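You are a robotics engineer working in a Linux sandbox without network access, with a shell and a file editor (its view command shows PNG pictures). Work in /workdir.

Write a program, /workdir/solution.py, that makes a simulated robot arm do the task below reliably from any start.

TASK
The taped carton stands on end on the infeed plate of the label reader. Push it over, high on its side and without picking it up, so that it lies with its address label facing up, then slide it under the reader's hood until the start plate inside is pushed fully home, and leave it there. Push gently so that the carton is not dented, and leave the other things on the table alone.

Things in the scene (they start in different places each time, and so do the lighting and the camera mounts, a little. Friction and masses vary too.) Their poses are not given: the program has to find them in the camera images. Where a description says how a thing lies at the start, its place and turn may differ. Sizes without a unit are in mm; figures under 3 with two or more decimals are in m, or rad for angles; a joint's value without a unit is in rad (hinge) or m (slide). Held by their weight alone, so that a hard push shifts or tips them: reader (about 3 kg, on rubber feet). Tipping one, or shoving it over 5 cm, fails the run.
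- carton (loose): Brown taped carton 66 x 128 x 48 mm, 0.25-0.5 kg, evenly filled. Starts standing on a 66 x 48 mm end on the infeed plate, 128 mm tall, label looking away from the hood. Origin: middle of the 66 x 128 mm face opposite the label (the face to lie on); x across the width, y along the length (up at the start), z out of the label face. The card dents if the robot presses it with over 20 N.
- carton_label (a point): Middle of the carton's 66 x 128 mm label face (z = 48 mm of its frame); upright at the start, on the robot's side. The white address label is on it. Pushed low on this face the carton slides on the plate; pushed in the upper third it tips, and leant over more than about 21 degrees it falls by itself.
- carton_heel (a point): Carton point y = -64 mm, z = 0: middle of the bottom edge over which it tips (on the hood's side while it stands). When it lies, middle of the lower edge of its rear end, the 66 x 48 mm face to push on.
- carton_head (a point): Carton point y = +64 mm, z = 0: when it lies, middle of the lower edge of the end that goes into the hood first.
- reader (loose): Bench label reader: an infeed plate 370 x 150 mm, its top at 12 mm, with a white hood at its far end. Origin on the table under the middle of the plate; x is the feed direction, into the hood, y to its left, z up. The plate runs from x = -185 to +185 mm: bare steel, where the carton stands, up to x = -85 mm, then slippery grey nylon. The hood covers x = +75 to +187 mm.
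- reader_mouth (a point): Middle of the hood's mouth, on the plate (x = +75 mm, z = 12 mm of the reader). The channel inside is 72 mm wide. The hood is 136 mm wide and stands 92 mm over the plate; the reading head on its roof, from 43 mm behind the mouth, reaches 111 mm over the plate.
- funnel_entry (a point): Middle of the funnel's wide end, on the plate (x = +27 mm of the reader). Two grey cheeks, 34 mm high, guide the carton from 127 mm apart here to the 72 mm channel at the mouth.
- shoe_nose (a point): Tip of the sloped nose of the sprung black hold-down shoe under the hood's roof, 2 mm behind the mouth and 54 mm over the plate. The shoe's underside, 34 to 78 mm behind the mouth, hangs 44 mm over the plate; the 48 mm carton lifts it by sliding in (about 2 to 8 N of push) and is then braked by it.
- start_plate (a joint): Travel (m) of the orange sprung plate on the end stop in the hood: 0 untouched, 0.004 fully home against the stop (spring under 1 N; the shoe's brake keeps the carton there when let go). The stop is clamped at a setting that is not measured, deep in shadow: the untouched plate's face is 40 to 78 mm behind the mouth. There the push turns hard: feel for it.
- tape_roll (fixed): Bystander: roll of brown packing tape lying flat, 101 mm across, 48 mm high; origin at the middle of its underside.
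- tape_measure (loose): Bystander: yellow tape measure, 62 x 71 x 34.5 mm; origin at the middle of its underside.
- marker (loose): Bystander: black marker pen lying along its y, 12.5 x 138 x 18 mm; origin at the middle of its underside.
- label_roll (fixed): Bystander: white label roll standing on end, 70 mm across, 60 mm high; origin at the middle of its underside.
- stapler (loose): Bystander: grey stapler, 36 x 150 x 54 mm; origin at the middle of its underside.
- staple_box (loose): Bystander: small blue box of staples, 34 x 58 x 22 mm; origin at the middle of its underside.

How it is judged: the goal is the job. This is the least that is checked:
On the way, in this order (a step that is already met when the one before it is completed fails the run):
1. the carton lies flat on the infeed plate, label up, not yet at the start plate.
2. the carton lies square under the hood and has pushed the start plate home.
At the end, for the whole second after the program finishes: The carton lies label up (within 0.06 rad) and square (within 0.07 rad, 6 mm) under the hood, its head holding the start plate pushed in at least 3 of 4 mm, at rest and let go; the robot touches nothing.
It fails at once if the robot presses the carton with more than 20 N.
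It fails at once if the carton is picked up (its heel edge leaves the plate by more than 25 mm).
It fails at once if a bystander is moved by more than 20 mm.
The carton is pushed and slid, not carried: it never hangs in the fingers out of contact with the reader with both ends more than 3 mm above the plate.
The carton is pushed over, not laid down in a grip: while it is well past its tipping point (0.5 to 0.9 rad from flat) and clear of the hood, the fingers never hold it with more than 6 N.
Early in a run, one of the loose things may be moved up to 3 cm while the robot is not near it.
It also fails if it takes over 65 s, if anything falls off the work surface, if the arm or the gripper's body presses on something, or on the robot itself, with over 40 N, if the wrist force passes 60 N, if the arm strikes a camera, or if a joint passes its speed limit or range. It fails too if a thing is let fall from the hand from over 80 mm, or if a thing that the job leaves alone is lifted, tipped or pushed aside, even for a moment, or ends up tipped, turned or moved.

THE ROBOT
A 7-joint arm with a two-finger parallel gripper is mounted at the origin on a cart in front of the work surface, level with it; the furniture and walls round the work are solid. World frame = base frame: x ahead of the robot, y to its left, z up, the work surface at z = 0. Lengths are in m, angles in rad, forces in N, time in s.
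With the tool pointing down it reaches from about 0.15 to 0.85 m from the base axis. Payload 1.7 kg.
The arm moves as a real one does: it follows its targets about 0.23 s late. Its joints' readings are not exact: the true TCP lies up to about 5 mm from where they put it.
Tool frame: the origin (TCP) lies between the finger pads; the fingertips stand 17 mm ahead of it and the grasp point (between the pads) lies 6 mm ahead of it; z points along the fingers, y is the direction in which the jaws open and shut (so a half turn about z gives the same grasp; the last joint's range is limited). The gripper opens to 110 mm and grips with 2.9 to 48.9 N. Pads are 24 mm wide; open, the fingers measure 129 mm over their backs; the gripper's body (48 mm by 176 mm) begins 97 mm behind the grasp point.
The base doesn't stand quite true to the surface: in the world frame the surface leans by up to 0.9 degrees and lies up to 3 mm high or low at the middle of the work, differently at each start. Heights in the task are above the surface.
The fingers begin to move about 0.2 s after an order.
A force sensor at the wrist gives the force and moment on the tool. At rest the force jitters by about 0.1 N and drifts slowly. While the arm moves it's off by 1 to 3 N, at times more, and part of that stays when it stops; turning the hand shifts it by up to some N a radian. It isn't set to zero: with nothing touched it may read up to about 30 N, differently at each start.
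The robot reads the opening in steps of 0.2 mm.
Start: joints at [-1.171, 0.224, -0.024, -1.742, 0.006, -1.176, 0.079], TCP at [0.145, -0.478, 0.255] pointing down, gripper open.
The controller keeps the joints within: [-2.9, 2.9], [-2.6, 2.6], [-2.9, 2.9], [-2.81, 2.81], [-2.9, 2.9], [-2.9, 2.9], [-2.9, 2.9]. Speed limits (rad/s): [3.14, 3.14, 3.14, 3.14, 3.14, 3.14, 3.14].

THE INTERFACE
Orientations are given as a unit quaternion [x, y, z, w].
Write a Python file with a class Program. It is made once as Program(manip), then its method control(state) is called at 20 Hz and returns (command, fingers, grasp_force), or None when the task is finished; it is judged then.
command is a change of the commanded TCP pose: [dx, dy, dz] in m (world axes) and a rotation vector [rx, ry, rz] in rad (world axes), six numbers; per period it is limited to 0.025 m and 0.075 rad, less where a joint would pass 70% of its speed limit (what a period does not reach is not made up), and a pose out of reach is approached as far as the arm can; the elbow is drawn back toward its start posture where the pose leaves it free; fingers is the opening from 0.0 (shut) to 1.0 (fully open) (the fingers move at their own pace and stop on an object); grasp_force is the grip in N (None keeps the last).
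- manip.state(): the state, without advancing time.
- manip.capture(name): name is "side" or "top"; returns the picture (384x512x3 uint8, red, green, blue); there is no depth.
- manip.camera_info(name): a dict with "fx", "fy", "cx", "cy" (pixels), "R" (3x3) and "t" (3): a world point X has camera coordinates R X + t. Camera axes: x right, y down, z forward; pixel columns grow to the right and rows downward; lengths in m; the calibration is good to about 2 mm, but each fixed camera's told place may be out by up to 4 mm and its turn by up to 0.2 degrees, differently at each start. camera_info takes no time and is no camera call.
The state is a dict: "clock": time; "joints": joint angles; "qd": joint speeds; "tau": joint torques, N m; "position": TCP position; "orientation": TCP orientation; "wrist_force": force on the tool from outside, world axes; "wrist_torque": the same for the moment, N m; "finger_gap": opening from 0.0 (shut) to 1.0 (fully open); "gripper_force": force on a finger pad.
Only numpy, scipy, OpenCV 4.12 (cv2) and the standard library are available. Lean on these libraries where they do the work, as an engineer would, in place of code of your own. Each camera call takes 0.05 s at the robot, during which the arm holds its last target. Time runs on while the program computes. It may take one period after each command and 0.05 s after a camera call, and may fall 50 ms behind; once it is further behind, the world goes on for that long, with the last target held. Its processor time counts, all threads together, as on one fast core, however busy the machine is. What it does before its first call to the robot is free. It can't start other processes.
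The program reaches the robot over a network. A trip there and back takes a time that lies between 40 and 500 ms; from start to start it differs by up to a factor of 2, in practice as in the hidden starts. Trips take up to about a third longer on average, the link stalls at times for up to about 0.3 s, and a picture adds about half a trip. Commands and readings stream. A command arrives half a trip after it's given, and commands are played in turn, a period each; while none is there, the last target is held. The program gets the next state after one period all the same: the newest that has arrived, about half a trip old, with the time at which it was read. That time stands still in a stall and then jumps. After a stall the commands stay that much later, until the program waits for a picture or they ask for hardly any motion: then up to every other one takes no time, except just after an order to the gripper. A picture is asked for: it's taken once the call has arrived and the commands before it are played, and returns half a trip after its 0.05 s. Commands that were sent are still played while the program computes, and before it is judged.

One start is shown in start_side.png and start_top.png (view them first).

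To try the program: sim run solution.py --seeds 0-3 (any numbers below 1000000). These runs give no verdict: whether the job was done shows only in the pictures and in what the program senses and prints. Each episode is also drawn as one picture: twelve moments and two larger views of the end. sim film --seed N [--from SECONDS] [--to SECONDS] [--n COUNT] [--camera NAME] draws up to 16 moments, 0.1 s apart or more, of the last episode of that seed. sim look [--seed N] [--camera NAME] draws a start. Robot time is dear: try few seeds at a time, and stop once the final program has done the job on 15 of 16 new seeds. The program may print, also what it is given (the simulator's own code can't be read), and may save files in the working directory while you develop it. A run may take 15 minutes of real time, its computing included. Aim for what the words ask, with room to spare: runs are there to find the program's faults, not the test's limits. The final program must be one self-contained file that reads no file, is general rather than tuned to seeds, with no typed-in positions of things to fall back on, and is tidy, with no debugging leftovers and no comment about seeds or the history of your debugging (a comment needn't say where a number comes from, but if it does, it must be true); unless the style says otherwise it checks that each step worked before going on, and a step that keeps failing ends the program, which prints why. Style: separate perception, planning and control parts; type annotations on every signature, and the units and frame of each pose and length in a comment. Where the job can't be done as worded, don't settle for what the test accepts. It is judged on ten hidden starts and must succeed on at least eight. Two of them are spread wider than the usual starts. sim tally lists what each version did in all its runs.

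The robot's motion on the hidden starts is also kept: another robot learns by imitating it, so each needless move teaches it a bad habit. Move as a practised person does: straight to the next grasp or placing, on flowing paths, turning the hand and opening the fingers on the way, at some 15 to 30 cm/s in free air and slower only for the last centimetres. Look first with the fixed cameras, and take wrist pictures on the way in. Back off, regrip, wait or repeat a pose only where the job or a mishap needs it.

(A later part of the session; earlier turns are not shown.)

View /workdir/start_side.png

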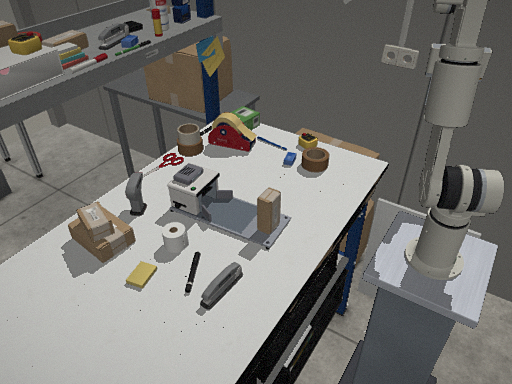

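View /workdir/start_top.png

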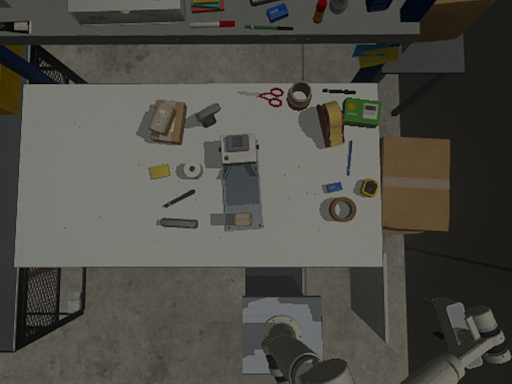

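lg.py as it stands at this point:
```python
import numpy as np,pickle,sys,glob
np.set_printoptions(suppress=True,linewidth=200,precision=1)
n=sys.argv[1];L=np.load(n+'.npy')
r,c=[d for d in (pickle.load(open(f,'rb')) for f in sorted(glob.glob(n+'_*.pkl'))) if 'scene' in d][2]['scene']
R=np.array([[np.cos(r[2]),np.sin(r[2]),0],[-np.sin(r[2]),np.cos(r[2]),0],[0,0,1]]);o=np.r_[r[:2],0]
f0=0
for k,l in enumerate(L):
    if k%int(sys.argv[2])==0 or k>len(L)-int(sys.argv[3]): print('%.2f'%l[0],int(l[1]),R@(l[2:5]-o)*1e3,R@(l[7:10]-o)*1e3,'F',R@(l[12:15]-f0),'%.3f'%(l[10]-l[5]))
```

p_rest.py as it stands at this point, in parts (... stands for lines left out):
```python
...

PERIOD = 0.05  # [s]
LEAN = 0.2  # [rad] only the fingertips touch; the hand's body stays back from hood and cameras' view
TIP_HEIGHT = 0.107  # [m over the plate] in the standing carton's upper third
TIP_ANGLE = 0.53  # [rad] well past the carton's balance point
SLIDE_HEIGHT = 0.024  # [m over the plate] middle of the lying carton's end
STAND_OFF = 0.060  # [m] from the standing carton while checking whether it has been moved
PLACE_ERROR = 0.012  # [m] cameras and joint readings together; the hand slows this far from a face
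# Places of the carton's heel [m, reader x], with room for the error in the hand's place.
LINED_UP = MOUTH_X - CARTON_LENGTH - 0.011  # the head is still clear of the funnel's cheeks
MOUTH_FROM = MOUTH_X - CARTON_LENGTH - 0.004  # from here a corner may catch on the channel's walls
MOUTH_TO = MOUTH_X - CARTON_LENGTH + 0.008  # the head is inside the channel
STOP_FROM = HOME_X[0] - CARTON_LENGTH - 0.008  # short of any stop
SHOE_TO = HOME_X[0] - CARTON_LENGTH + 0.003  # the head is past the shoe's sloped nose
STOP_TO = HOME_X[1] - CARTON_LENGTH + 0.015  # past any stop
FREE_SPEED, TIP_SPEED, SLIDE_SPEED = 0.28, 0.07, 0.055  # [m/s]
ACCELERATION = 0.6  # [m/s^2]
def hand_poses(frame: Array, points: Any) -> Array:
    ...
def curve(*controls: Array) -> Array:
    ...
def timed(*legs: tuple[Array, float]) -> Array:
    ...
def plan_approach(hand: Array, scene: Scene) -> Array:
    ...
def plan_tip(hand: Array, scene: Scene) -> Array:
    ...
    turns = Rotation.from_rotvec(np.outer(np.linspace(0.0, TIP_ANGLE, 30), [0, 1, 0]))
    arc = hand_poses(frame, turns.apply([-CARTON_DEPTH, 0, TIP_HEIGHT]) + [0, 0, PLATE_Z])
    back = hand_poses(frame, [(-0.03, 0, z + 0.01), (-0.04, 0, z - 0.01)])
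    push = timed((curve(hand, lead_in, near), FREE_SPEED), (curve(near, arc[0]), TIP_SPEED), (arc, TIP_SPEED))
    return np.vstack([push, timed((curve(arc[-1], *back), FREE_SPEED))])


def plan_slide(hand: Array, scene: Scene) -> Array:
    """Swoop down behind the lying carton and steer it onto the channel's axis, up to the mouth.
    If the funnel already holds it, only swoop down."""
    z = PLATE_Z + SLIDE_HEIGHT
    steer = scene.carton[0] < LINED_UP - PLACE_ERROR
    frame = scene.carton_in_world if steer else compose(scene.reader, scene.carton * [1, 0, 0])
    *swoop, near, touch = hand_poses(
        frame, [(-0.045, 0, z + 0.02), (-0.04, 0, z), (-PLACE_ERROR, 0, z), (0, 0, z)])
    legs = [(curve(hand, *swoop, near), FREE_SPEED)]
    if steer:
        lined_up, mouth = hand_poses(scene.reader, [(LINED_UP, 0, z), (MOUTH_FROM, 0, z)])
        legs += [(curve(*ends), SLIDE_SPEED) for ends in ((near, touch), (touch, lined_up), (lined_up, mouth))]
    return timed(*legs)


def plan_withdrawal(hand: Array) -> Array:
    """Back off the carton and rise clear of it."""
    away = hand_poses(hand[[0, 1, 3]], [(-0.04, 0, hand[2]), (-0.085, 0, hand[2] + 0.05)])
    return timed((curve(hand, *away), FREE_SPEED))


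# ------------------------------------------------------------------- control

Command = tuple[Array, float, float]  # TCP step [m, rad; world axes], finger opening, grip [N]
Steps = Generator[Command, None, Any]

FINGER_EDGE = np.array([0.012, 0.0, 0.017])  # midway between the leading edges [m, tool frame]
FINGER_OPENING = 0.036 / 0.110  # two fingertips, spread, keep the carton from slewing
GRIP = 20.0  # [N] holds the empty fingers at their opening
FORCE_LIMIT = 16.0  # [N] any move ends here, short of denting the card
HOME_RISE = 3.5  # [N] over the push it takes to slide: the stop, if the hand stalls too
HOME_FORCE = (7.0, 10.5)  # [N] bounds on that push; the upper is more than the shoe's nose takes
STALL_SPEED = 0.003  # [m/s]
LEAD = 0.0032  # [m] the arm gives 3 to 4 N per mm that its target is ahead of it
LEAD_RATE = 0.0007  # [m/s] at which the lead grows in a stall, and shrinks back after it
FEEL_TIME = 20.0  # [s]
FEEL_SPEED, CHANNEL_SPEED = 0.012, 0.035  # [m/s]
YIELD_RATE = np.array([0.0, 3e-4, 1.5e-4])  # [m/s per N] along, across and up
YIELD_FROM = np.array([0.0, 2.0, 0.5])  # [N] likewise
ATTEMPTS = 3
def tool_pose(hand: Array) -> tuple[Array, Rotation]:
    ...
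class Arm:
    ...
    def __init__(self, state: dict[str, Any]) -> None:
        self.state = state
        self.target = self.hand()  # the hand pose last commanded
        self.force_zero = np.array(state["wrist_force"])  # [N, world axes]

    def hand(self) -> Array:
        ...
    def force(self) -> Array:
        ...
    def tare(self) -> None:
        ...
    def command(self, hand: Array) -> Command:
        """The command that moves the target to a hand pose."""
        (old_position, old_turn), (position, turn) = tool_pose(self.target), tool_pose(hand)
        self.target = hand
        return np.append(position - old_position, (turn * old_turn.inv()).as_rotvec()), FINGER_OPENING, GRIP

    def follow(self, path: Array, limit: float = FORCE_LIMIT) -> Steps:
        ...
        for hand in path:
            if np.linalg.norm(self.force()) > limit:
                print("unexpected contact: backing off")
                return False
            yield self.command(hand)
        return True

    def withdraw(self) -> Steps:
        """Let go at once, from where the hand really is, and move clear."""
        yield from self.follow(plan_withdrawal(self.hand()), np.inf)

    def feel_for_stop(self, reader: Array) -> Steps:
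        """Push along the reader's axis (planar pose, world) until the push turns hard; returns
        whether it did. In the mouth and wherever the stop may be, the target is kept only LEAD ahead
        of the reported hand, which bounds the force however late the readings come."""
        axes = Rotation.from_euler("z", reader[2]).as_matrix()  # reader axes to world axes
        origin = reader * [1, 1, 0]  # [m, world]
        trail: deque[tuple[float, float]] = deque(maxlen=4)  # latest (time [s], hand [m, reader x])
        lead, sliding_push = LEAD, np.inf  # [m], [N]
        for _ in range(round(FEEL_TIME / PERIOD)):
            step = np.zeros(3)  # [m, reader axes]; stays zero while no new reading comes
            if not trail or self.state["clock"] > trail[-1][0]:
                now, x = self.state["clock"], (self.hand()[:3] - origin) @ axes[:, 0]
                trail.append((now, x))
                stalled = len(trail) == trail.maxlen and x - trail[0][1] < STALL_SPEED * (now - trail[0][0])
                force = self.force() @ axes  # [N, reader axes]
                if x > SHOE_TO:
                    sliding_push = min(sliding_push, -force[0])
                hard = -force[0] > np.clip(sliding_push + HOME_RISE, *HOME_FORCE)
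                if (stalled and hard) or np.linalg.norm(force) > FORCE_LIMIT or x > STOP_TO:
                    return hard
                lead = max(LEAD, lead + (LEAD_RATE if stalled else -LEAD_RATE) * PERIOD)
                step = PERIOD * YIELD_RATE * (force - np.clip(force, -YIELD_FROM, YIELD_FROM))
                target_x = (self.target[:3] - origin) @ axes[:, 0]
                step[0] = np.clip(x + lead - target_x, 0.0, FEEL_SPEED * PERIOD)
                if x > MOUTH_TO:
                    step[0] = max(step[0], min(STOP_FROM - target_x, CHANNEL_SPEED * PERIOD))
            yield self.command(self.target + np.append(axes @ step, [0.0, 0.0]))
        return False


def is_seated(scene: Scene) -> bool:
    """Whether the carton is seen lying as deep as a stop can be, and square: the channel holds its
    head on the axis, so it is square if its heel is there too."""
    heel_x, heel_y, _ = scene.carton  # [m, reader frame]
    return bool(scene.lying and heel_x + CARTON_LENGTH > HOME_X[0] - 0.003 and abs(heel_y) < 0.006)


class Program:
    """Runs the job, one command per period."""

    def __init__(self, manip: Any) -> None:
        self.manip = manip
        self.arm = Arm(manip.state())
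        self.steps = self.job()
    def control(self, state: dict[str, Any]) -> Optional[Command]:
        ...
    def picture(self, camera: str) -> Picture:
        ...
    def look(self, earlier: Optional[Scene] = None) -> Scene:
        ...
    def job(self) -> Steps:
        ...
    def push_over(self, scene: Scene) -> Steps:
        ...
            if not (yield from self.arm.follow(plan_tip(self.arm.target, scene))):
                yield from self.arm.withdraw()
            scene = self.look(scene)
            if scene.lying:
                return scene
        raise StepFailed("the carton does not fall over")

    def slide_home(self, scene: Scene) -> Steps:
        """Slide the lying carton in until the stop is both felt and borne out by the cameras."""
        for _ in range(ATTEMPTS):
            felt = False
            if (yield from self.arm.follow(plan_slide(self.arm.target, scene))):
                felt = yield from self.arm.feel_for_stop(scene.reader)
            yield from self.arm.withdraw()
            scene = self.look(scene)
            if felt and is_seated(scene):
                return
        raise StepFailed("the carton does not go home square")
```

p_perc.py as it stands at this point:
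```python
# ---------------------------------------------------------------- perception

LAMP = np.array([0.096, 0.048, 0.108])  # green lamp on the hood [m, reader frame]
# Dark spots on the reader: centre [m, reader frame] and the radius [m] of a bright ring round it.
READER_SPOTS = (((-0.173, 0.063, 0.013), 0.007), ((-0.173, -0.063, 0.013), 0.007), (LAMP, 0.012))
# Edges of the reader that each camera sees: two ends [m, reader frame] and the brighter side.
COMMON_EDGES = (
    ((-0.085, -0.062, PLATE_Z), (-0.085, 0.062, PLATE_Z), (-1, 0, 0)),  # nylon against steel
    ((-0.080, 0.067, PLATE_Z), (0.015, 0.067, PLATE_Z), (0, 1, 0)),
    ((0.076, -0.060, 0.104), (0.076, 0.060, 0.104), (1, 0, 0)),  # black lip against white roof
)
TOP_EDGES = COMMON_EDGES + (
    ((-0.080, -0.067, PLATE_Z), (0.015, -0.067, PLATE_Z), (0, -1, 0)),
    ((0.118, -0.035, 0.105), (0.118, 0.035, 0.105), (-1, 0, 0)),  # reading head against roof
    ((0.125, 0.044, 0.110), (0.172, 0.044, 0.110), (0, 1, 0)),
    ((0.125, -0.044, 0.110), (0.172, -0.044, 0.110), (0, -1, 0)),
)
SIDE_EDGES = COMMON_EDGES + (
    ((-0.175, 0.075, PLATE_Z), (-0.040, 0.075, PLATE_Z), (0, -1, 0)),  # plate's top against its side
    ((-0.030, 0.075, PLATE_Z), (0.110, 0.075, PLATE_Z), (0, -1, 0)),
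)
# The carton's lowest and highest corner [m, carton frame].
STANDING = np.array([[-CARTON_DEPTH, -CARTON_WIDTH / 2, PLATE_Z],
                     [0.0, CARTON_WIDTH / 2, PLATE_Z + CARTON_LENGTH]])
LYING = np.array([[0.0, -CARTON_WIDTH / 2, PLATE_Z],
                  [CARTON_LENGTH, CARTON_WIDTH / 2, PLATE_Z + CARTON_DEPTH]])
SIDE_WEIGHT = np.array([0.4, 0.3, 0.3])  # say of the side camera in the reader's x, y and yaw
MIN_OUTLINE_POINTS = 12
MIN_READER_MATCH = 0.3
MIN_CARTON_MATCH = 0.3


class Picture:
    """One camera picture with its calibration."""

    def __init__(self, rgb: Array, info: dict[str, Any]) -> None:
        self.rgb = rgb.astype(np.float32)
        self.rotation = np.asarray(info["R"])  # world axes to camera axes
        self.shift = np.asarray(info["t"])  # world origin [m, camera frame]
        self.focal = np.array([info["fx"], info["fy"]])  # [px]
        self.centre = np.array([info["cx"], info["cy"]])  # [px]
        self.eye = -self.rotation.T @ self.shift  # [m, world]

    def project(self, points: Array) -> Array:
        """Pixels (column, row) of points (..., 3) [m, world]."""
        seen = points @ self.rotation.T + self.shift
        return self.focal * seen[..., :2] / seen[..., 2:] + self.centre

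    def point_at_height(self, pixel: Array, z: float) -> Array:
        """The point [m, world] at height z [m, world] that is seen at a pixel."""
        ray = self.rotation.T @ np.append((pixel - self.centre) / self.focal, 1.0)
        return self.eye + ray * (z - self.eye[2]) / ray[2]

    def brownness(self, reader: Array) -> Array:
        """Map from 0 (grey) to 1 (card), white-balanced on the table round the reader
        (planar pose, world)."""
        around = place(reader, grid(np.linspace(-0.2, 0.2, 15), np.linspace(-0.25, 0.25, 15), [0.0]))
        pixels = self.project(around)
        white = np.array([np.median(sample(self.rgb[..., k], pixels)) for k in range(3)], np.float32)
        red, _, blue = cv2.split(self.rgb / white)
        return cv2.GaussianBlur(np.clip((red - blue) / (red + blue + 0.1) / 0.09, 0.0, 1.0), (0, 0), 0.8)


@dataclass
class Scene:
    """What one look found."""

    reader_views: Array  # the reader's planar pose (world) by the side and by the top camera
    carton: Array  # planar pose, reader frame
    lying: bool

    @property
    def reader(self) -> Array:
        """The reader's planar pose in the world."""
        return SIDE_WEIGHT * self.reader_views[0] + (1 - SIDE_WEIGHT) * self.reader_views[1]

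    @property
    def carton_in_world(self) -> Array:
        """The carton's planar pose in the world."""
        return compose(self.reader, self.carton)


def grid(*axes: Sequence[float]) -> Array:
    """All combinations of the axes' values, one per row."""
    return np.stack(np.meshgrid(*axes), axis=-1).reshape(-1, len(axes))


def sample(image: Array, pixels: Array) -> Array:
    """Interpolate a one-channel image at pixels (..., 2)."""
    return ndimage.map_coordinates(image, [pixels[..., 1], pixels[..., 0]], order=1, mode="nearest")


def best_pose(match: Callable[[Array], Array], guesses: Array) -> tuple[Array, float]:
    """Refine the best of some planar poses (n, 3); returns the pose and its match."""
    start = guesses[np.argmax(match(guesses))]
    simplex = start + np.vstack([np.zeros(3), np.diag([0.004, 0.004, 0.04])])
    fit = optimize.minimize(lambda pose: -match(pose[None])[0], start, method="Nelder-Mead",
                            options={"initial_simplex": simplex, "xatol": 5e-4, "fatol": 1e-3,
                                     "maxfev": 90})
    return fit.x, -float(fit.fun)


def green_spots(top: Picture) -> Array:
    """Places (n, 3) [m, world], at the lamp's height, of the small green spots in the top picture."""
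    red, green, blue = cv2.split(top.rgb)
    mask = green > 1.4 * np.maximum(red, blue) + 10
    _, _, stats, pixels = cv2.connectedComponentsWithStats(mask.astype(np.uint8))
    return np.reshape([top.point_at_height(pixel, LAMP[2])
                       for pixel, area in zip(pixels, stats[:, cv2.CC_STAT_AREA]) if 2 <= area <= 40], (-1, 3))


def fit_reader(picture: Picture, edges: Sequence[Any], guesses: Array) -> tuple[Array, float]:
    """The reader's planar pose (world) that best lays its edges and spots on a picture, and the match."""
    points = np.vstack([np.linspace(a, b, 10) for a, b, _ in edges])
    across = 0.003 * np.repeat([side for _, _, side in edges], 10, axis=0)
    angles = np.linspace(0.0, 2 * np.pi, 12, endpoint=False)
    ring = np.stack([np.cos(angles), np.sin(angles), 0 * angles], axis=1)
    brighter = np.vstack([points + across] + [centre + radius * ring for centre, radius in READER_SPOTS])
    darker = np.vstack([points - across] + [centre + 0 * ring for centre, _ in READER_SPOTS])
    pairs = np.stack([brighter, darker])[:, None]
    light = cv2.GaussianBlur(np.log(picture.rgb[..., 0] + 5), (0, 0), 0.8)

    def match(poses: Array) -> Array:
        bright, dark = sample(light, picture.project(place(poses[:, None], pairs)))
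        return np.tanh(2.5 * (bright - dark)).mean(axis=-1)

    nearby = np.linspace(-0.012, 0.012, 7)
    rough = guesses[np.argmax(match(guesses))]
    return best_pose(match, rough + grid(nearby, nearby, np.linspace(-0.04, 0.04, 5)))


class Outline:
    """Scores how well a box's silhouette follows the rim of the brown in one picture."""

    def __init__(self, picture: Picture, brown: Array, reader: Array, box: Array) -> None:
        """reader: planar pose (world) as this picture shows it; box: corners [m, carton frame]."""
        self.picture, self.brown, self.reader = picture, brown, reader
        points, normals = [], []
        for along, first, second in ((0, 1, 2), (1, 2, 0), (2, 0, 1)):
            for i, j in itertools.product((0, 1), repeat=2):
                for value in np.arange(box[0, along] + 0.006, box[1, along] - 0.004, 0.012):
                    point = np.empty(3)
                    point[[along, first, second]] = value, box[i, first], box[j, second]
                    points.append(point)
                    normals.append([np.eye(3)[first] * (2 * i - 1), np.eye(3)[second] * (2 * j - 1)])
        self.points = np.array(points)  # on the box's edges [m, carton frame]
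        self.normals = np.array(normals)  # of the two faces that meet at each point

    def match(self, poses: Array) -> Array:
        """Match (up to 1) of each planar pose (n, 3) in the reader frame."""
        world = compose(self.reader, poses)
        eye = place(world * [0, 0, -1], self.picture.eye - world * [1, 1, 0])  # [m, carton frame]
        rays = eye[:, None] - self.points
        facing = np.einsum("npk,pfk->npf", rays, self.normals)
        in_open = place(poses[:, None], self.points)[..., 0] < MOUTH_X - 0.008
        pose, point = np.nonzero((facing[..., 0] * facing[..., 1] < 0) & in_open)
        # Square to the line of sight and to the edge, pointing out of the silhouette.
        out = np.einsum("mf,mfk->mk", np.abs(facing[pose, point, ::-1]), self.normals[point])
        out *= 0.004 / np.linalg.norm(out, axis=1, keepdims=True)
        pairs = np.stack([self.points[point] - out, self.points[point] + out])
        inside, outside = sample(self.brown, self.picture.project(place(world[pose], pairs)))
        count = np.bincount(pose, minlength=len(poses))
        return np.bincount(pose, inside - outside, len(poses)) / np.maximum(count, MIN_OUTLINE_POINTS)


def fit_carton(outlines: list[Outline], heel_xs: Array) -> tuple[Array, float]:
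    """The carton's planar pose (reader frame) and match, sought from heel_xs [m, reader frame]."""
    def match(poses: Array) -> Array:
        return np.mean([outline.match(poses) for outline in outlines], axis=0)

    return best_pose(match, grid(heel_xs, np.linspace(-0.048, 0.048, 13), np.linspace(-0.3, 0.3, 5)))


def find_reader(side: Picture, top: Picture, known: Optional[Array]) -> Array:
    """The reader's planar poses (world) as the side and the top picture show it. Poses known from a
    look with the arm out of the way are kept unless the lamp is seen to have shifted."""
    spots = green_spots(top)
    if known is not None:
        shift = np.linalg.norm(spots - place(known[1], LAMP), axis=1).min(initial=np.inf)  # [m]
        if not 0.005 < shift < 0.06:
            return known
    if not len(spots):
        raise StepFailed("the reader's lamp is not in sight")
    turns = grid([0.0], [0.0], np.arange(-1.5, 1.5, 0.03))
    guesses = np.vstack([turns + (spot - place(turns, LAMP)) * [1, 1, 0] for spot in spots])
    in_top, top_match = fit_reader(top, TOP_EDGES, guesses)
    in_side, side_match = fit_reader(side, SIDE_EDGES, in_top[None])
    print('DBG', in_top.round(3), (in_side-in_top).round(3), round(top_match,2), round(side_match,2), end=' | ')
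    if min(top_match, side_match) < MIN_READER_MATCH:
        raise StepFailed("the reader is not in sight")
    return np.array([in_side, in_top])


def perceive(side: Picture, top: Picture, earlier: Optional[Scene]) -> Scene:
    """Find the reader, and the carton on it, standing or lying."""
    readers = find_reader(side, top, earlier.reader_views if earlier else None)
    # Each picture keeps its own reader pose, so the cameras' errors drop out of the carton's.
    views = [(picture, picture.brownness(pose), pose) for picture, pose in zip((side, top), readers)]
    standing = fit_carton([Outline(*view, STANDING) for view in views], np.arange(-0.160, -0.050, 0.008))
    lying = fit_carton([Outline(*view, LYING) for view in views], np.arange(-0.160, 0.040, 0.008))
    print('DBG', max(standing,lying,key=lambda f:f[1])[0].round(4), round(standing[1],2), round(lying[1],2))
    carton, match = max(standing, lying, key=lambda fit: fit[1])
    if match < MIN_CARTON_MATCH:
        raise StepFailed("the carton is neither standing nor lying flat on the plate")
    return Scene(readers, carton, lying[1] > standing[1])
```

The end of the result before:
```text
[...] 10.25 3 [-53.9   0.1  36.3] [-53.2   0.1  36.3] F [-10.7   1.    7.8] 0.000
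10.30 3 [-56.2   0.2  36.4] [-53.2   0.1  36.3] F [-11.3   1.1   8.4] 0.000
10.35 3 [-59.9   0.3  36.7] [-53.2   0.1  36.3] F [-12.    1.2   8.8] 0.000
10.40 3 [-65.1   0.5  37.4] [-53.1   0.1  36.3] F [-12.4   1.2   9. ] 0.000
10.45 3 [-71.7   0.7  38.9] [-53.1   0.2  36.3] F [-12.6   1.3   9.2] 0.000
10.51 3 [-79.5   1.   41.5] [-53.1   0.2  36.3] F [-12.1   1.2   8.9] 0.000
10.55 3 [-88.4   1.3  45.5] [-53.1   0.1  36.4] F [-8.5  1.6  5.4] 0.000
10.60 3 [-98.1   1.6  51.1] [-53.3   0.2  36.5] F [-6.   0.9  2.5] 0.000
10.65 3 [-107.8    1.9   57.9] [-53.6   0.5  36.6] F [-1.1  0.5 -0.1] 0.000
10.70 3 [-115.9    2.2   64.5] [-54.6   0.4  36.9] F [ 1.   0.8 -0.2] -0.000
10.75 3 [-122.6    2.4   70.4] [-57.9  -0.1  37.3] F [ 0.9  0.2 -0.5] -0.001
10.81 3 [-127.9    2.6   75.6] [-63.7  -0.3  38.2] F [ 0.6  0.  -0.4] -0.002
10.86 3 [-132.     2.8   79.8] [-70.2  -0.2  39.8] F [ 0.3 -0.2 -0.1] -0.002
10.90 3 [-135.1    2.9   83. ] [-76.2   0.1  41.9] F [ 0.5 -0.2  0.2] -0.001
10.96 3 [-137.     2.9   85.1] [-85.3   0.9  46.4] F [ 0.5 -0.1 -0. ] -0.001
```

```bash
cd /workdir; python3 - <<'E'
s=open('p_rest.py').read()
s=s.replace('''def plan_slide(hand: Array, scene: Scene) -> Array:
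    """Swoop down behind the lying carton and steer it onto the channel's axis, up to the mouth.
    If the funnel already holds it, only swoop down."""''','''def plan_slide(hand: Array, scene: Scene, aim: float) -> Array:
    """Swoop down behind the lying carton and steer it onto the channel's axis, up to the mouth, with
    its head aim [m, reader y] off that axis. If it is past steering, only swoop down."""''')
s=s.replace('''        lined_up, mouth = hand_poses(scene.reader, [(LINED_UP, 0, z), (MOUTH_FROM, 0, z)])
''','''        goal = compose(scene.reader, np.array([LINED_UP, 0.0, aim / CARTON_LENGTH]))
        lined_up, mouth = hand_poses(goal, [(0, 0, z), (MOUTH_FROM - LINED_UP, 0, z)])
''')
s=s.replace('''def plan_withdrawal''','''def plan_draw_back(hand: Array, scene: Scene) -> tuple[Array, Array]:
    """For a carton caught at the mouth: a path that puts the open fingers astride its rear end, and
    one that slides it back far enough to be steered in afresh."""
    z = PLATE_Z + SLIDE_HEIGHT
    *swoop, astride = hand_poses(scene.carton_in_world,
                                 [(-0.04, 0, z + 0.01), (-0.03, 0, z), (PINCH_DEPTH, 0, z)])
    drawn = hand_poses(scene.reader, [(DRAWN_BACK + PINCH_DEPTH, 0, z)])[0]
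    return timed((curve(hand, *swoop, astride), FREE_SPEED)), timed((curve(astride, drawn), SLIDE_SPEED))


def plan_withdrawal''')
s=s.replace("LINED_UP = MOUTH_X","DRAWN_BACK = -0.095  # leaves room to steer\nLINED_UP = MOUTH_X",1)
s=s.replace("PLACE_ERROR = 0.012","PINCH_DEPTH = 0.028  # [m] how far the fingers reach along the carton's sides to draw it back\nAIM_STEP = 0.002  # [m] the head is aimed this much further from a wall on which it has caught\nPLACE_ERROR = 0.012",1)
s=s.replace('''FINGER_OPENING = 0.036 / 0.110  # two fingertips, spread, keep the carton from slewing
GRIP = 20.0  # [N] holds the empty fingers at their opening
''','''FULL_GAP = 0.110  # [m]
PUSH_GAP = 0.036  # [m] two fingertips, spread, steer the carton
ASTRIDE_GAP = 0.095  # [m]
GRIP = 4.0  # [N]
''')
s=s.replace("as_rotvec()), FINGER_OPENING, GRIP","as_rotvec()), self.gap / FULL_GAP, GRIP")
s=s.replace('''        return np.append(position - old_position, (turn * old_turn.inv()).as_rotvec()), self.gap / FULL_GAP, GRIP''','''        step = np.append(position - old_position, (turn * old_turn.inv()).as_rotvec())
        return step, self.gap / FULL_GAP, GRIP''')
s=s.replace('''last commanded
''','''last commanded
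        self.gap = PUSH_GAP  # [m] between the fingers, as commanded
''')
s=s.replace('''    def withdraw(self)''','''    def set_gap(self, gap: float, expected: float) -> Steps:
        """Order a finger gap [m] and wait until it is the expected one [m]."""
        self.gap = gap
        for _ in range(round(3.0 / PERIOD)):
            yield self.command(self.target)
            if abs(self.state["finger_gap"] * FULL_GAP - expected) < 0.002:
                return
        raise StepFailed("the fingers do not reach their opening")

    def withdraw(self)''')
s=s.replace('''                hard = -force[0] > np.clip(sliding_push + HOME_RISE, *HOME_FORCE)
''','''                rise = 0.0 if x < MOUTH_TO else sliding_push + HOME_RISE
                hard = -force[0] > np.clip(rise, *HOME_FORCE)
''')
a=s.index('    def slide_home')
s=s[:a]+'''    def slide_home(self, scene: Scene) -> Steps:
        """Slide the lying carton in until the stop is both felt and borne out by the cameras."""
        aim = 0.0  # [m, reader y] of the head
        for attempt in range(ATTEMPTS):
            if attempt and is_caught(scene):
                print("the carton caught at the mouth: drawing it back")
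                aim -= AIM_STEP * np.sign(scene.carton[1] + CARTON_LENGTH * scene.carton[2])
                scene = yield from self.draw_back(scene)
            if not scene.lying:
                raise StepFailed("the carton no longer lies flat")
            felt = False
            if (yield from self.arm.follow(plan_slide(self.arm.target, scene, aim))):
                felt = yield from self.arm.feel_for_stop(scene.reader)
            yield from self.arm.withdraw()
            scene = self.look(scene)
            if felt and is_seated(scene):
                return
        raise StepFailed("the carton does not go home square")

    def draw_back(self, scene: Scene) -> Steps:
        """Pinch the carton lightly and slide it back out of the funnel; returns the new scene."""
        reach, draw = plan_draw_back(self.arm.target, scene)
        yield from self.arm.set_gap(ASTRIDE_GAP, ASTRIDE_GAP)
        if (yield from self.arm.follow(reach)):
            yield from self.arm.set_gap(CARTON_WIDTH - 0.010, CARTON_WIDTH)
            yield from self.arm.follow(draw)
            yield from self.arm.set_gap(ASTRIDE_GAP, ASTRIDE_GAP)
        yield from self.arm.withdraw()
        yield from self.arm.set_gap(PUSH_GAP, PUSH_GAP)
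        return self.look(scene)
'''
s=s.replace('''class Program:''','''def is_caught(scene: Scene) -> bool:
    """Whether the carton is seen lying with its head at the mouth."""
    return bool(scene.lying and abs(scene.carton[0] + CARTON_LENGTH - MOUTH_X) < 0.015)


class Program:''')
open('p_rest.py','w').write(s)
E
cat p_head.py p_perc.py p_rest.py p_log.py > dev.py
for v in -0.0045 0.006; do sed "s/^        aim = 0.0 .*/        aim = $v/; s/aim -= AIM_STEP/aim = -AIM_STEP/" dev.py > dev_$v.py; done; sim run dev_-0.0045.py --seeds 2,12;  sim run dev_0.006.py --seeds 9
```

```text
seed 2: ran (28.77 s, 0.86 s of it while the program computed)
  peaks (forces smoothed over 0.04 s; joint_speed as a share of its limit): {'wrist_N': 13.59, 'joint_speed': 0.23}
  printed:
    DBG [ 0.588  0.122 -0.212] [-0.001  0.008  0.009] 0.7 0.56 | DBG [-0.1103  0.0071 -0.0193] 0.6 0.25
    DBG [ 0.588  0.122 -0.212] [-0.001  0.008  0.013] 0.69 0.51 | DBG [-0.1099  0.007  -0.0347] 0.59 0.26
    DBG [-0.1076  0.0032 -0.081 ] 0.36 0.58
    DBG [-0.0497 -0.0009 -0.0207] 0.1 0.63
    the carton caught at the mouth: drawing it back
    DBG [-0.0952  0.006  -0.0506] 0.38 0.61
    DBG [0.0153 0.     0.0216] 0.11 0.61
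    done: the carton lies under the hood and was pushed against the stop
    /workdir/data/r13776_1805 peakF 14.2 [-10.9   3.4   8.3] stop x [-0.0532 -0.      0.0363]
seed 12: ran (28.48 s, 0.88 s of it while the program computed)
  peaks (forces smoothed over 0.04 s; joint_speed as a share of its limit): {'wrist_N': 14.34, 'joint_speed': 0.25}
  printed:
    DBG [ 0.52   0.202 -0.163] [-0.001  0.    -0.   ] 0.74 0.76 | DBG [-0.1152 -0.0011  0.0252] 0.56 0.2
    DBG [ 0.52   0.202 -0.164] [-0.002 -0.    -0.   ] 0.74 0.75 | DBG [-0.1153 -0.0012  0.0241] 0.56 0.2
    DBG [-0.1115 -0.0039 -0.0869] 0.28 0.57
    DBG [-0.0498 -0.0024 -0.0139] 0.03 0.62
    the carton caught at the mouth: drawing it back
    DBG [-0.0946  0.0061 -0.0591] 0.29 0.6
    DBG [-0.0059 -0.0024  0.0383] 0.03 0.62
    done: the carton lies under the hood and was pushed against the stop
    /workdir/data/r13771_1806 peakF 12.5 [-10.5   3.6   5.7] stop x [-0.0507  0.0003  0.0365]
seed 2 drawn, picture: /workdir/pics/film_37_2.png
seed 12 drawn, picture: /workdir/pics/film_37_12.png
2 run
seed 9: ran (27.36 s, 0.84 s of it while the program computed)
  peaks (forces smoothed over 0.04 s; joint_speed as a share of its limit): {'wrist_N': 11.39, 'joint_speed': 0.16}
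  printed:
    DBG [0.617 0.057 0.141] [-0.008  0.013  0.017] 0.65 0.54 | DBG [-0.1053  0.0042  0.1103] 0.53 0.22
    DBG [0.617 0.057 0.141] [-0.008  0.013  0.016] 0.65 0.54 | DBG [-0.1053  0.0041  0.1091] 0.54 0.23
    DBG [-0.1042  0.0089  0.0618] 0.34 0.53
    DBG [-0.0477 -0.0002  0.0261] 0.14 0.61
    the carton caught at the mouth: drawing it back
    DBG [-0.0971  0.0068 -0.0341] 0.35 0.52
    DBG [ 0.0124  0.0007 -0.0196] 0.06 0.59
    done: the carton lies under the hood and was pushed against the stop
    /workdir/data/r13811_1839 peakF 10.8 [-8.5 -2.2  6.3] stop x [-0.0533 -0.0008  0.0357]
seed 9 drawn, picture: /workdir/pics/film_38_9.png
1 run
```

```bash
cd /workdir; cat > he.py <<'E'
import glob,pickle,sys
exec(open('p_head.py').read()+open('p_perc.py').read().replace("print('DBG'","(lambda *a,**k:0)('DBG'")+open('p_rest.py').read())
ims=[]
for n in 'r13776_1805 r13771_1806 r13811_1839 r13657_1726 r13456_1510 r13456_1518 r13312_1337 r13316_1336 r13327_1365 r13334_1373'.split():
    L=np.load('data/'+n+'.npy'); d=pickle.load(open('data/'+n+'_1.pkl','rb')); i=np.argmax(L[:,1]==2); h=L[i,7:12]
    p,R=tool_pose(h); g=L[i,-1]*.11/2
    for c in ('top','side'):
        pic=Picture(d[c],d[c+'_info']); K=8
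        u,v=pic.project(p+R.apply([0,0,-.04])).astype(int); u0,v0=u-27,v-(20 if c=='top' else 20)
        im=cv2.resize(np.clip(pic.rgb[v0:v0+44,u0:u0+54,::-1]*(1.7 if c=='top' else 1.1),0,255).astype(np.uint8),None,fx=K,fy=K,interpolation=cv2.INTER_CUBIC)
        def box(lo,hi):
            for a in itertools.product((0,1),repeat=3):
                for k in range(3):
                    if a[k]==0:
                        b=list(a);b[k]=1;B=np.array([lo,hi])
                        q=((pic.project(p+R.apply([B[list(a),[0,1,2]],B[b,[0,1,2]]]))-[u0,v0]+.5)*K).astype(int); cv2.line(im,q[0],q[1],(0,0,255))
        box((-.012,g,-.01),(.012,g+.0095,.017));box((-.012,-g-.0095,-.01),(.012,-g,.017)); box((-.024,-.088,-.0911),(.024,.088,-.091))
        ims.append(im)
cv2.imwrite('pics/he.png',np.vstack([np.hstack(ims[k:k+4]) for k in range(0,len(ims),4)]))
E
python3 he.py; python3 lg.py data/r13776_1805 2 0 | awk '$1>12 && $1<18'; python3 -c "
import numpy as np;L=np.load('/workdir/data/r13776_1805.npy');print(np.c_[L[:,0],L[:,-1]*110][(L[:,1]==4)][::2].round(1).tolist())"
```

View /workdir/pics/he.png

```text
12.09 4 [-138.4    2.7   86.4] [-138.7    2.1   87.3] F [ 0.1 -0.  -0. ] -0.000
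12.20 4 [-136.1    2.6   84.5] [-138.5    2.3   87.3] F [-0.   0.  -0.1] -0.001
12.31 4 [-129.2    2.2   78.8] [-138.5    2.3   87.2] F [ 0.1 -0.  -0.3] -0.003
12.40 4 [-117.6    1.5   69.3] [-138.3    2.1   86.8] F [-0.1  0.   0.1] -0.005
12.51 4 [-101.     0.7   56.5] [-136.1    2.8   85. ] F [-0.2 -0.3  0.2] -0.007
12.59 4 [-78.1  -0.2  43.7] [-131.7    3.1   81.5] F [-0.7 -0.4 -0.1] -0.008
12.70 4 [-55.6  -0.8  37.9] [-121.3    2.    73.5] F [-0.5 -0.4  0.9] -0.008
12.80 4 [-38.5  -1.1  36.4] [-106.8    0.4   63. ] F [-0.7  0.5  0.3] -0.006
12.91 4 [-27.3  -1.4  36. ] [-86.6  -0.6  51.1] F [-0.7  0.2 -0.6] -0.004
12.99 4 [-22.5  -1.5  36. ] [-69.7  -1.4  44.3] F [ 0.  -0.1 -0.2] -0.003
13.10 4 [-21.7  -1.5  36. ] [-49.4  -1.8  39.3] F [ 0.5  0.5 -0.2] -0.003
13.20 4 [-21.7  -1.5  36. ] [-35.8  -2.4  37.3] F [ 0.4 -0.1 -0.5] -0.003
13.31 4 [-21.7  -1.5  36. ] [-27.5  -2.4  36.7] F [ 0.1  0.5 -0.2] -0.002
13.41 4 [-21.7  -1.5  36. ] [-24.2  -2.1  36.7] F [-0.1 -0.2 -0.3] -0.001
13.50 4 [-21.7  -1.5  36. ] [-23.1  -1.5  36.8] F [-0.2 -0.1 -0. ] 0.000
13.60 4 [-22.5  -1.5  36. ] [-22.8  -1.3  36.6] F [-1.2 -1.2  0.7] 0.001
13.70 4 [-27.4  -1.3  36. ] [-22.6  -1.2  36.6] F [-3.2  0.4  2.5] -0.002
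13.80 4 [-32.9  -1.1  36. ] [-22.6  -1.2  36.6] F [-3.9  0.9  3. ] -0.005
13.90 4 [-38.3  -0.9  36. ] [-22.7  -1.3  36.7] F [-0.3  0.5 -1.7] -0.007
13.99 4 [-43.8  -0.8  36. ] [-23.8  -1.4  36.6] F [1.5 0.2 0.7] -0.008
14.09 4 [-49.3  -0.6  36. ] [-28.6  -1.5  36.6] F [ 2.  -0.1  1.5] -0.009
14.19 4 [-54.8  -0.4  36. ] [-34.4  -1.4  36.6] F [ 1.3 -0.1  1.5] -0.009
14.30 4 [-60.2  -0.2  36. ] [-40.7  -1.1  36.5] F [1.4 0.5 0.8] -0.009
14.40 4 [-65.6  -0.   36. ] [-46.3  -0.9  36.5] F [ 1.4 -0.2  0.3] -0.009
14.51 4 [-67.  -0.  36.] [-52.3  -0.7  36.5] F [ 1.  -0.1  0. ] -0.007
14.60 4 [-67.  -0.  36.] [-57.3  -0.5  36.5] F [0.8 0.3 0.3] -0.004
14.70 4 [-67.  -0.  36.] [-62.3  -0.4  36.4] F [ 0.8  0.  -0.1] -0.002
14.80 4 [-67.  -0.  36.] [-65.2  -0.3  36.4] F [ 0.2 -0.  -0.9] -0.001
14.91 4 [-67.  -0.  36.] [-66.5  -0.3  36.4] F [-0.3  0.  -0.1] -0.000
15.00 4 [-67.  -0.  36.] [-66.7  -0.3  36.5] F [-0.1  0.2 -0.2] -0.001
15.09 4 [-67.6  -0.3  36.5] [-66.8  -0.3  36.5] F [-0.4  0.2 -0.1] 0.000
15.20 4 [-73.6  -0.3  36.9] [-66.9  -0.4  36.6] F [-0.2  0.3 -0.2] -0.000
15.30 4 [-85.3  -0.3  39.1] [-67.   -0.4  36.7] F [-0.2  0.2 -0.1] 0.000
15.40 4 [-102.    -0.3   45.7] [-67.8  -0.4  36.9] F [0.3 0.2 0.2] 0.000
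15.50 4 [-121.5   -0.3   58.1] [-72.3  -0.6  37.3] F [0.  0.4 0. ] -0.000
15.61 4 [-136.3   -0.3   70.6] [-82.9  -0.9  39.5] F [ 0.3 -0.1 -0.1] -0.001
15.70 4 [-145.7   -0.3   80. ] [-95.8  -0.4  44.6] F [0.4 0.2 0. ] -0.002
15.81 4 [-150.7   -0.3   85.3] [-113.6   -0.1   55. ] F [-0.4  0.7  0.1] -0.001
15.90 4 [-151.8   -0.3   86.5] [-127.1    0.3   65.1] F [-0.1  0.8  0.1] -0.000
16.01 4 [-151.8   -0.3   86.5] [-139.1    0.6   75.7] F [-0.4 -0.4  0.3] 0.000
16.10 4 [-151.8   -0.3   86.5] [-145.4    0.6   81.7] F [-0.8  0.4  0.2] 0.001
16.21 4 [-151.8   -0.3   86.5] [-149.1    0.2   85.1] F [ 0.1  0.1 -0.1] 0.000
16.31 4 [-151.8   -0.3   86.5] [-150.5   -0.3   86.1] F [0.1 0.1 0.1] -0.000
16.40 4 [-151.8   -0.3   86.5] [-151.1   -0.7   86.3] F [ 0.2  0.1 -0.4] -0.001
16.51 4 [-151.8   -0.3   86.5] [-151.4   -0.8   86.6] F [ 0.2  0.1 -0.2] -0.001
16.61 4 [-151.8   -0.3   86.5] [-151.5   -0.8   86.8] F [ 0.   0.3 -0.4] -0.001
16.70 5 [-151.5   -0.1   85.8] [-151.7   -0.6   87.1] F [0. 0. 0.] 0.001
17.36 5 [-149.6    1.3   80.6] [-151.7   -0.6   87.1] F [-0.1  0.   0.1] 0.009
17.47 5 [-145.5    3.8   70. ] [-151.7   -0.5   87.1] F [-0.2 -0.1 -0.1] 0.024
17.56 5 [-138.3    6.5   54.1] [-151.5   -0.5   86.4] F [-0.1  0.1  0.7] 0.038
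17.66 5 [-125.6    7.4   40.3] [-150.2    0.3   82. ] F [-0.7 -0.5  0.7] 0.040
17.75 5 [-113.2    6.9   36.4] [-146.9    2.7   74.1] F [-0.9 -0.3 -0.2] 0.032
17.86 5 [-105.9    6.6   36. ] [-140.     5.3   60.6] F [-1.3  0.7  0.7] 0.021
17.95 5 [-100.4    6.3   36. ] [-131.2    5.3   49.5] F [-0.6 -0.  -0.1] 0.011
[[10.8, 36.1], [11.5, 36.1], [11.6, 36.1], [11.7, 37.2], [11.8, 49.6], [11.9, 65.2], [12.0, 81.3], [12.1, 92.5], [12.2, 94.8], [12.3, 95.0], [12.4, 95.0], [12.5, 95.0], [12.6, 95.0], [12.7, 95.0], [12.8, 95.0], [12.9, 95.0], [13.0, 95.0], [13.1, 95.0], [13.2, 95.0], [13.3, 95.0], [13.4, 93.8], [13.5, 82.6], [13.6, 67.2], [13.7, 66.5], [13.8, 66.5], [13.9, 66.5], [14.0, 66.5], [14.1, 66.5], [14.2, 66.5], [14.3, 66.5], [14.4, 66.5], [14.5, 66.5], [14.6, 66.5], [14.7, 66.5], [14.8, 66.5], [14.9, 73.0], [15.0, 86.6], [15.1, 93.8], [15.2, 94.8], [15.3, 95.0], [15.4, 95.0], [15.5, 95.0], [15.6, 95.0], [15.7, 95.0], [15.8, 95.0], [15.9, 95.0], [16.0, 95.0], [16.1, 95.0], [16.2, 95.0], [16.3, 88.5], [16.4, 75.0], [16.5, 57.8], [16.6, 42.0]]
```

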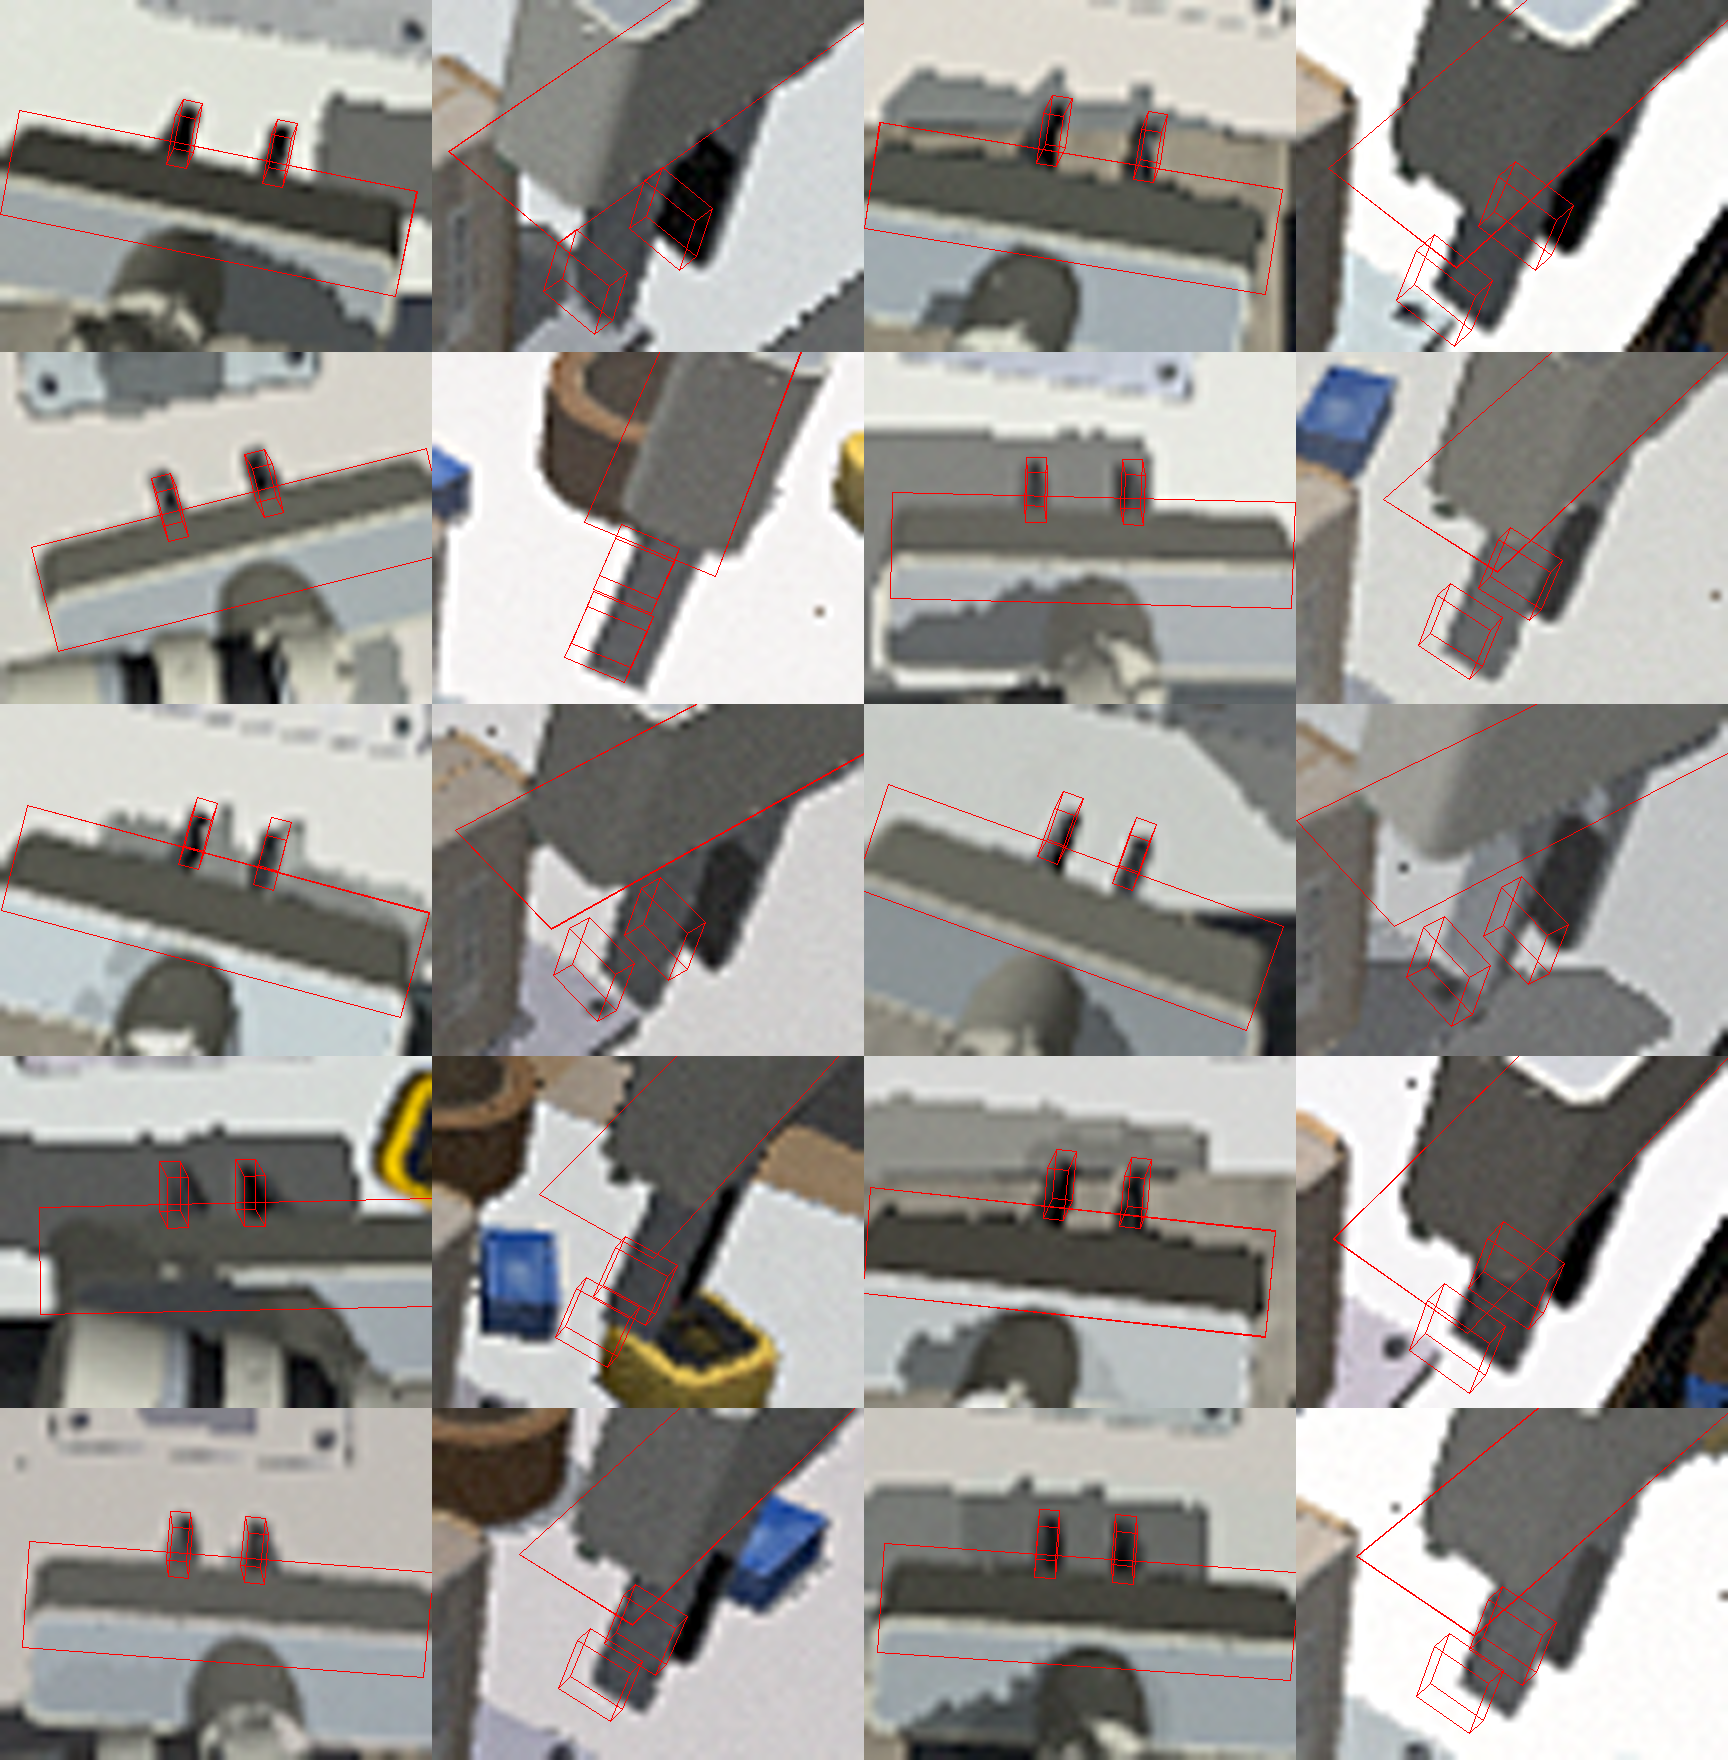

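```bash
cd /workdir; sed -i 's/np.array(\[0.4, 0.3, 0.3\])/np.array([0.4, 0.15, 0.25])/' p_perc.py; cat p_head.py p_perc.py p_rest.py p_log.py > dev.py
sed "s/^                felt = yield from self.arm.feel_for_stop/                for _ in range(5): yield self.arm.command(self.arm.target)\n                c=perceive(self.picture('side'),self.picture('top'),scene).carton; print('MOUTH',(scene.carton*1e3).round(1),'->',(c*1e3).round(1),'head',round((c[1]+.128*c[2])*1e3,1))\n&/" dev.py > dev3.py; sim run dev3.py --seeds 14-21 | grep -v "DBG\|drawn"
```

```text
seed 14: ran (19.17 s, 0.76 s of it while the program computed)
  peaks (forces smoothed over 0.04 s; joint_speed as a share of its limit): {'wrist_N': 13.8, 'joint_speed': 0.15}
  printed:
    MOUTH [-106.    -1.    50.7] -> [-53.3   2.7  -5. ] head 2.0
    done: the carton lies under the hood and was pushed against the stop
    /workdir/data/r13876_1915 peakF 14.1 [-11.5  -1.2   8.1] stop x [ 0.019  -0.0004  0.037 ]
seed 15: ran (23.7 s, 0.7 s of it while the program computed)
  peaks (forces smoothed over 0.04 s; joint_speed as a share of its limit): {'wrist_N': 13.37, 'joint_speed': 0.21}
  printed:
    MOUTH [-107.6   -5.1  -32.6] -> [-58.8  -2.    1. ] head -1.8
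    done: the carton lies under the hood and was pushed against the stop
    /workdir/data/r13891_1919 peakF 13.9 [-11.6   1.9   7.4] stop x [ 0.0264 -0.0003  0.0363]
seed 16: ran (18.33 s, 0.76 s of it while the program computed)
  peaks (forces smoothed over 0.04 s; joint_speed as a share of its limit): {'wrist_N': 11.01, 'joint_speed': 0.16}
  printed:
    MOUTH [-105.1   -7.4   65.1] -> [-53.2   1.3 -17.1] head -0.9
    done: the carton lies under the hood and was pushed against the stop
    /workdir/data/r13877_1916 peakF 11.5 [-10.4   1.7   4.6] stop x [-0.002  -0.0001  0.0361]
seed 17: ran (17.39 s, 0.71 s of it while the program computed)
  peaks (forces smoothed over 0.04 s; joint_speed as a share of its limit): {'wrist_N': 12.69, 'joint_speed': 0.17}
  printed:
    MOUTH [-108.6   -0.6   12.4] -> [-56.3  -1.6 -14.6] head -3.5
    done: the carton lies under the hood and was pushed against the stop
    /workdir/data/r13872_1918 peakF 13.2 [-10.9   1.8   7.2] stop x [ 0.0041 -0.0003  0.0366]
seed 18: ran (20.16 s, 0.76 s of it while the program computed)
  peaks (forces smoothed over 0.04 s; joint_speed as a share of its limit): {'wrist_N': 13.86, 'joint_speed': 0.19}
  printed:
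    MOUTH [-103.1   -6.3  -67.9] -> [-52.8  -1.1 -15.1] head -3.0
    done: the carton lies under the hood and was pushed against the stop
    /workdir/data/r13900_1947 peakF 14.0 [-11.2   3.2   7.8] stop x [ 0.0183 -0.0008  0.0369]
seed 19: ran (23.66 s, 0.73 s of it while the program computed)
  peaks (forces smoothed over 0.04 s; joint_speed as a share of its limit): {'wrist_N': 12.43, 'joint_speed': 0.18}
  printed:
    MOUTH [-109.5    4.9  -15.1] -> [-52.6  -1.7 -14.8] head -3.5
    done: the carton lies under the hood and was pushed against the stop
    /workdir/data/r13907_1955 peakF 12.6 [-10.6   2.5   6.5] stop x [ 0.0264 -0.0004  0.0368]
seed 20: ran (18.65 s, 0.72 s of it while the program computed)
  peaks (forces smoothed over 0.04 s; joint_speed as a share of its limit): {'wrist_N': 14.92, 'joint_speed': 0.17}
  printed:
    MOUTH [-109.3   -6.7   90.6] -> [-54.7   1.5 -28.3] head -2.2
    done: the carton lies under the hood and was pushed against the stop
    /workdir/data/r13899_1958 peakF 15.1 [-11.8   0.5   9.4] stop x [ 0.0154 -0.0004  0.037 ]
seed 21: ran (18.55 s, 0.78 s of it while the program computed)
  peaks (forces smoothed over 0.04 s; joint_speed as a share of its limit): {'wrist_N': 11.63, 'joint_speed': 0.24}
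  printed:
    MOUTH [-105.7   10.  -108. ] -> [-56.9  -0.4 -12.6] head -2.0
    done: the carton lies under the hood and was pushed against the stop
    /workdir/data/r13910_1971 peakF 12.2 [-11.1   2.7   4.3] stop x [0.0015 0.     0.0358]
8 run
```

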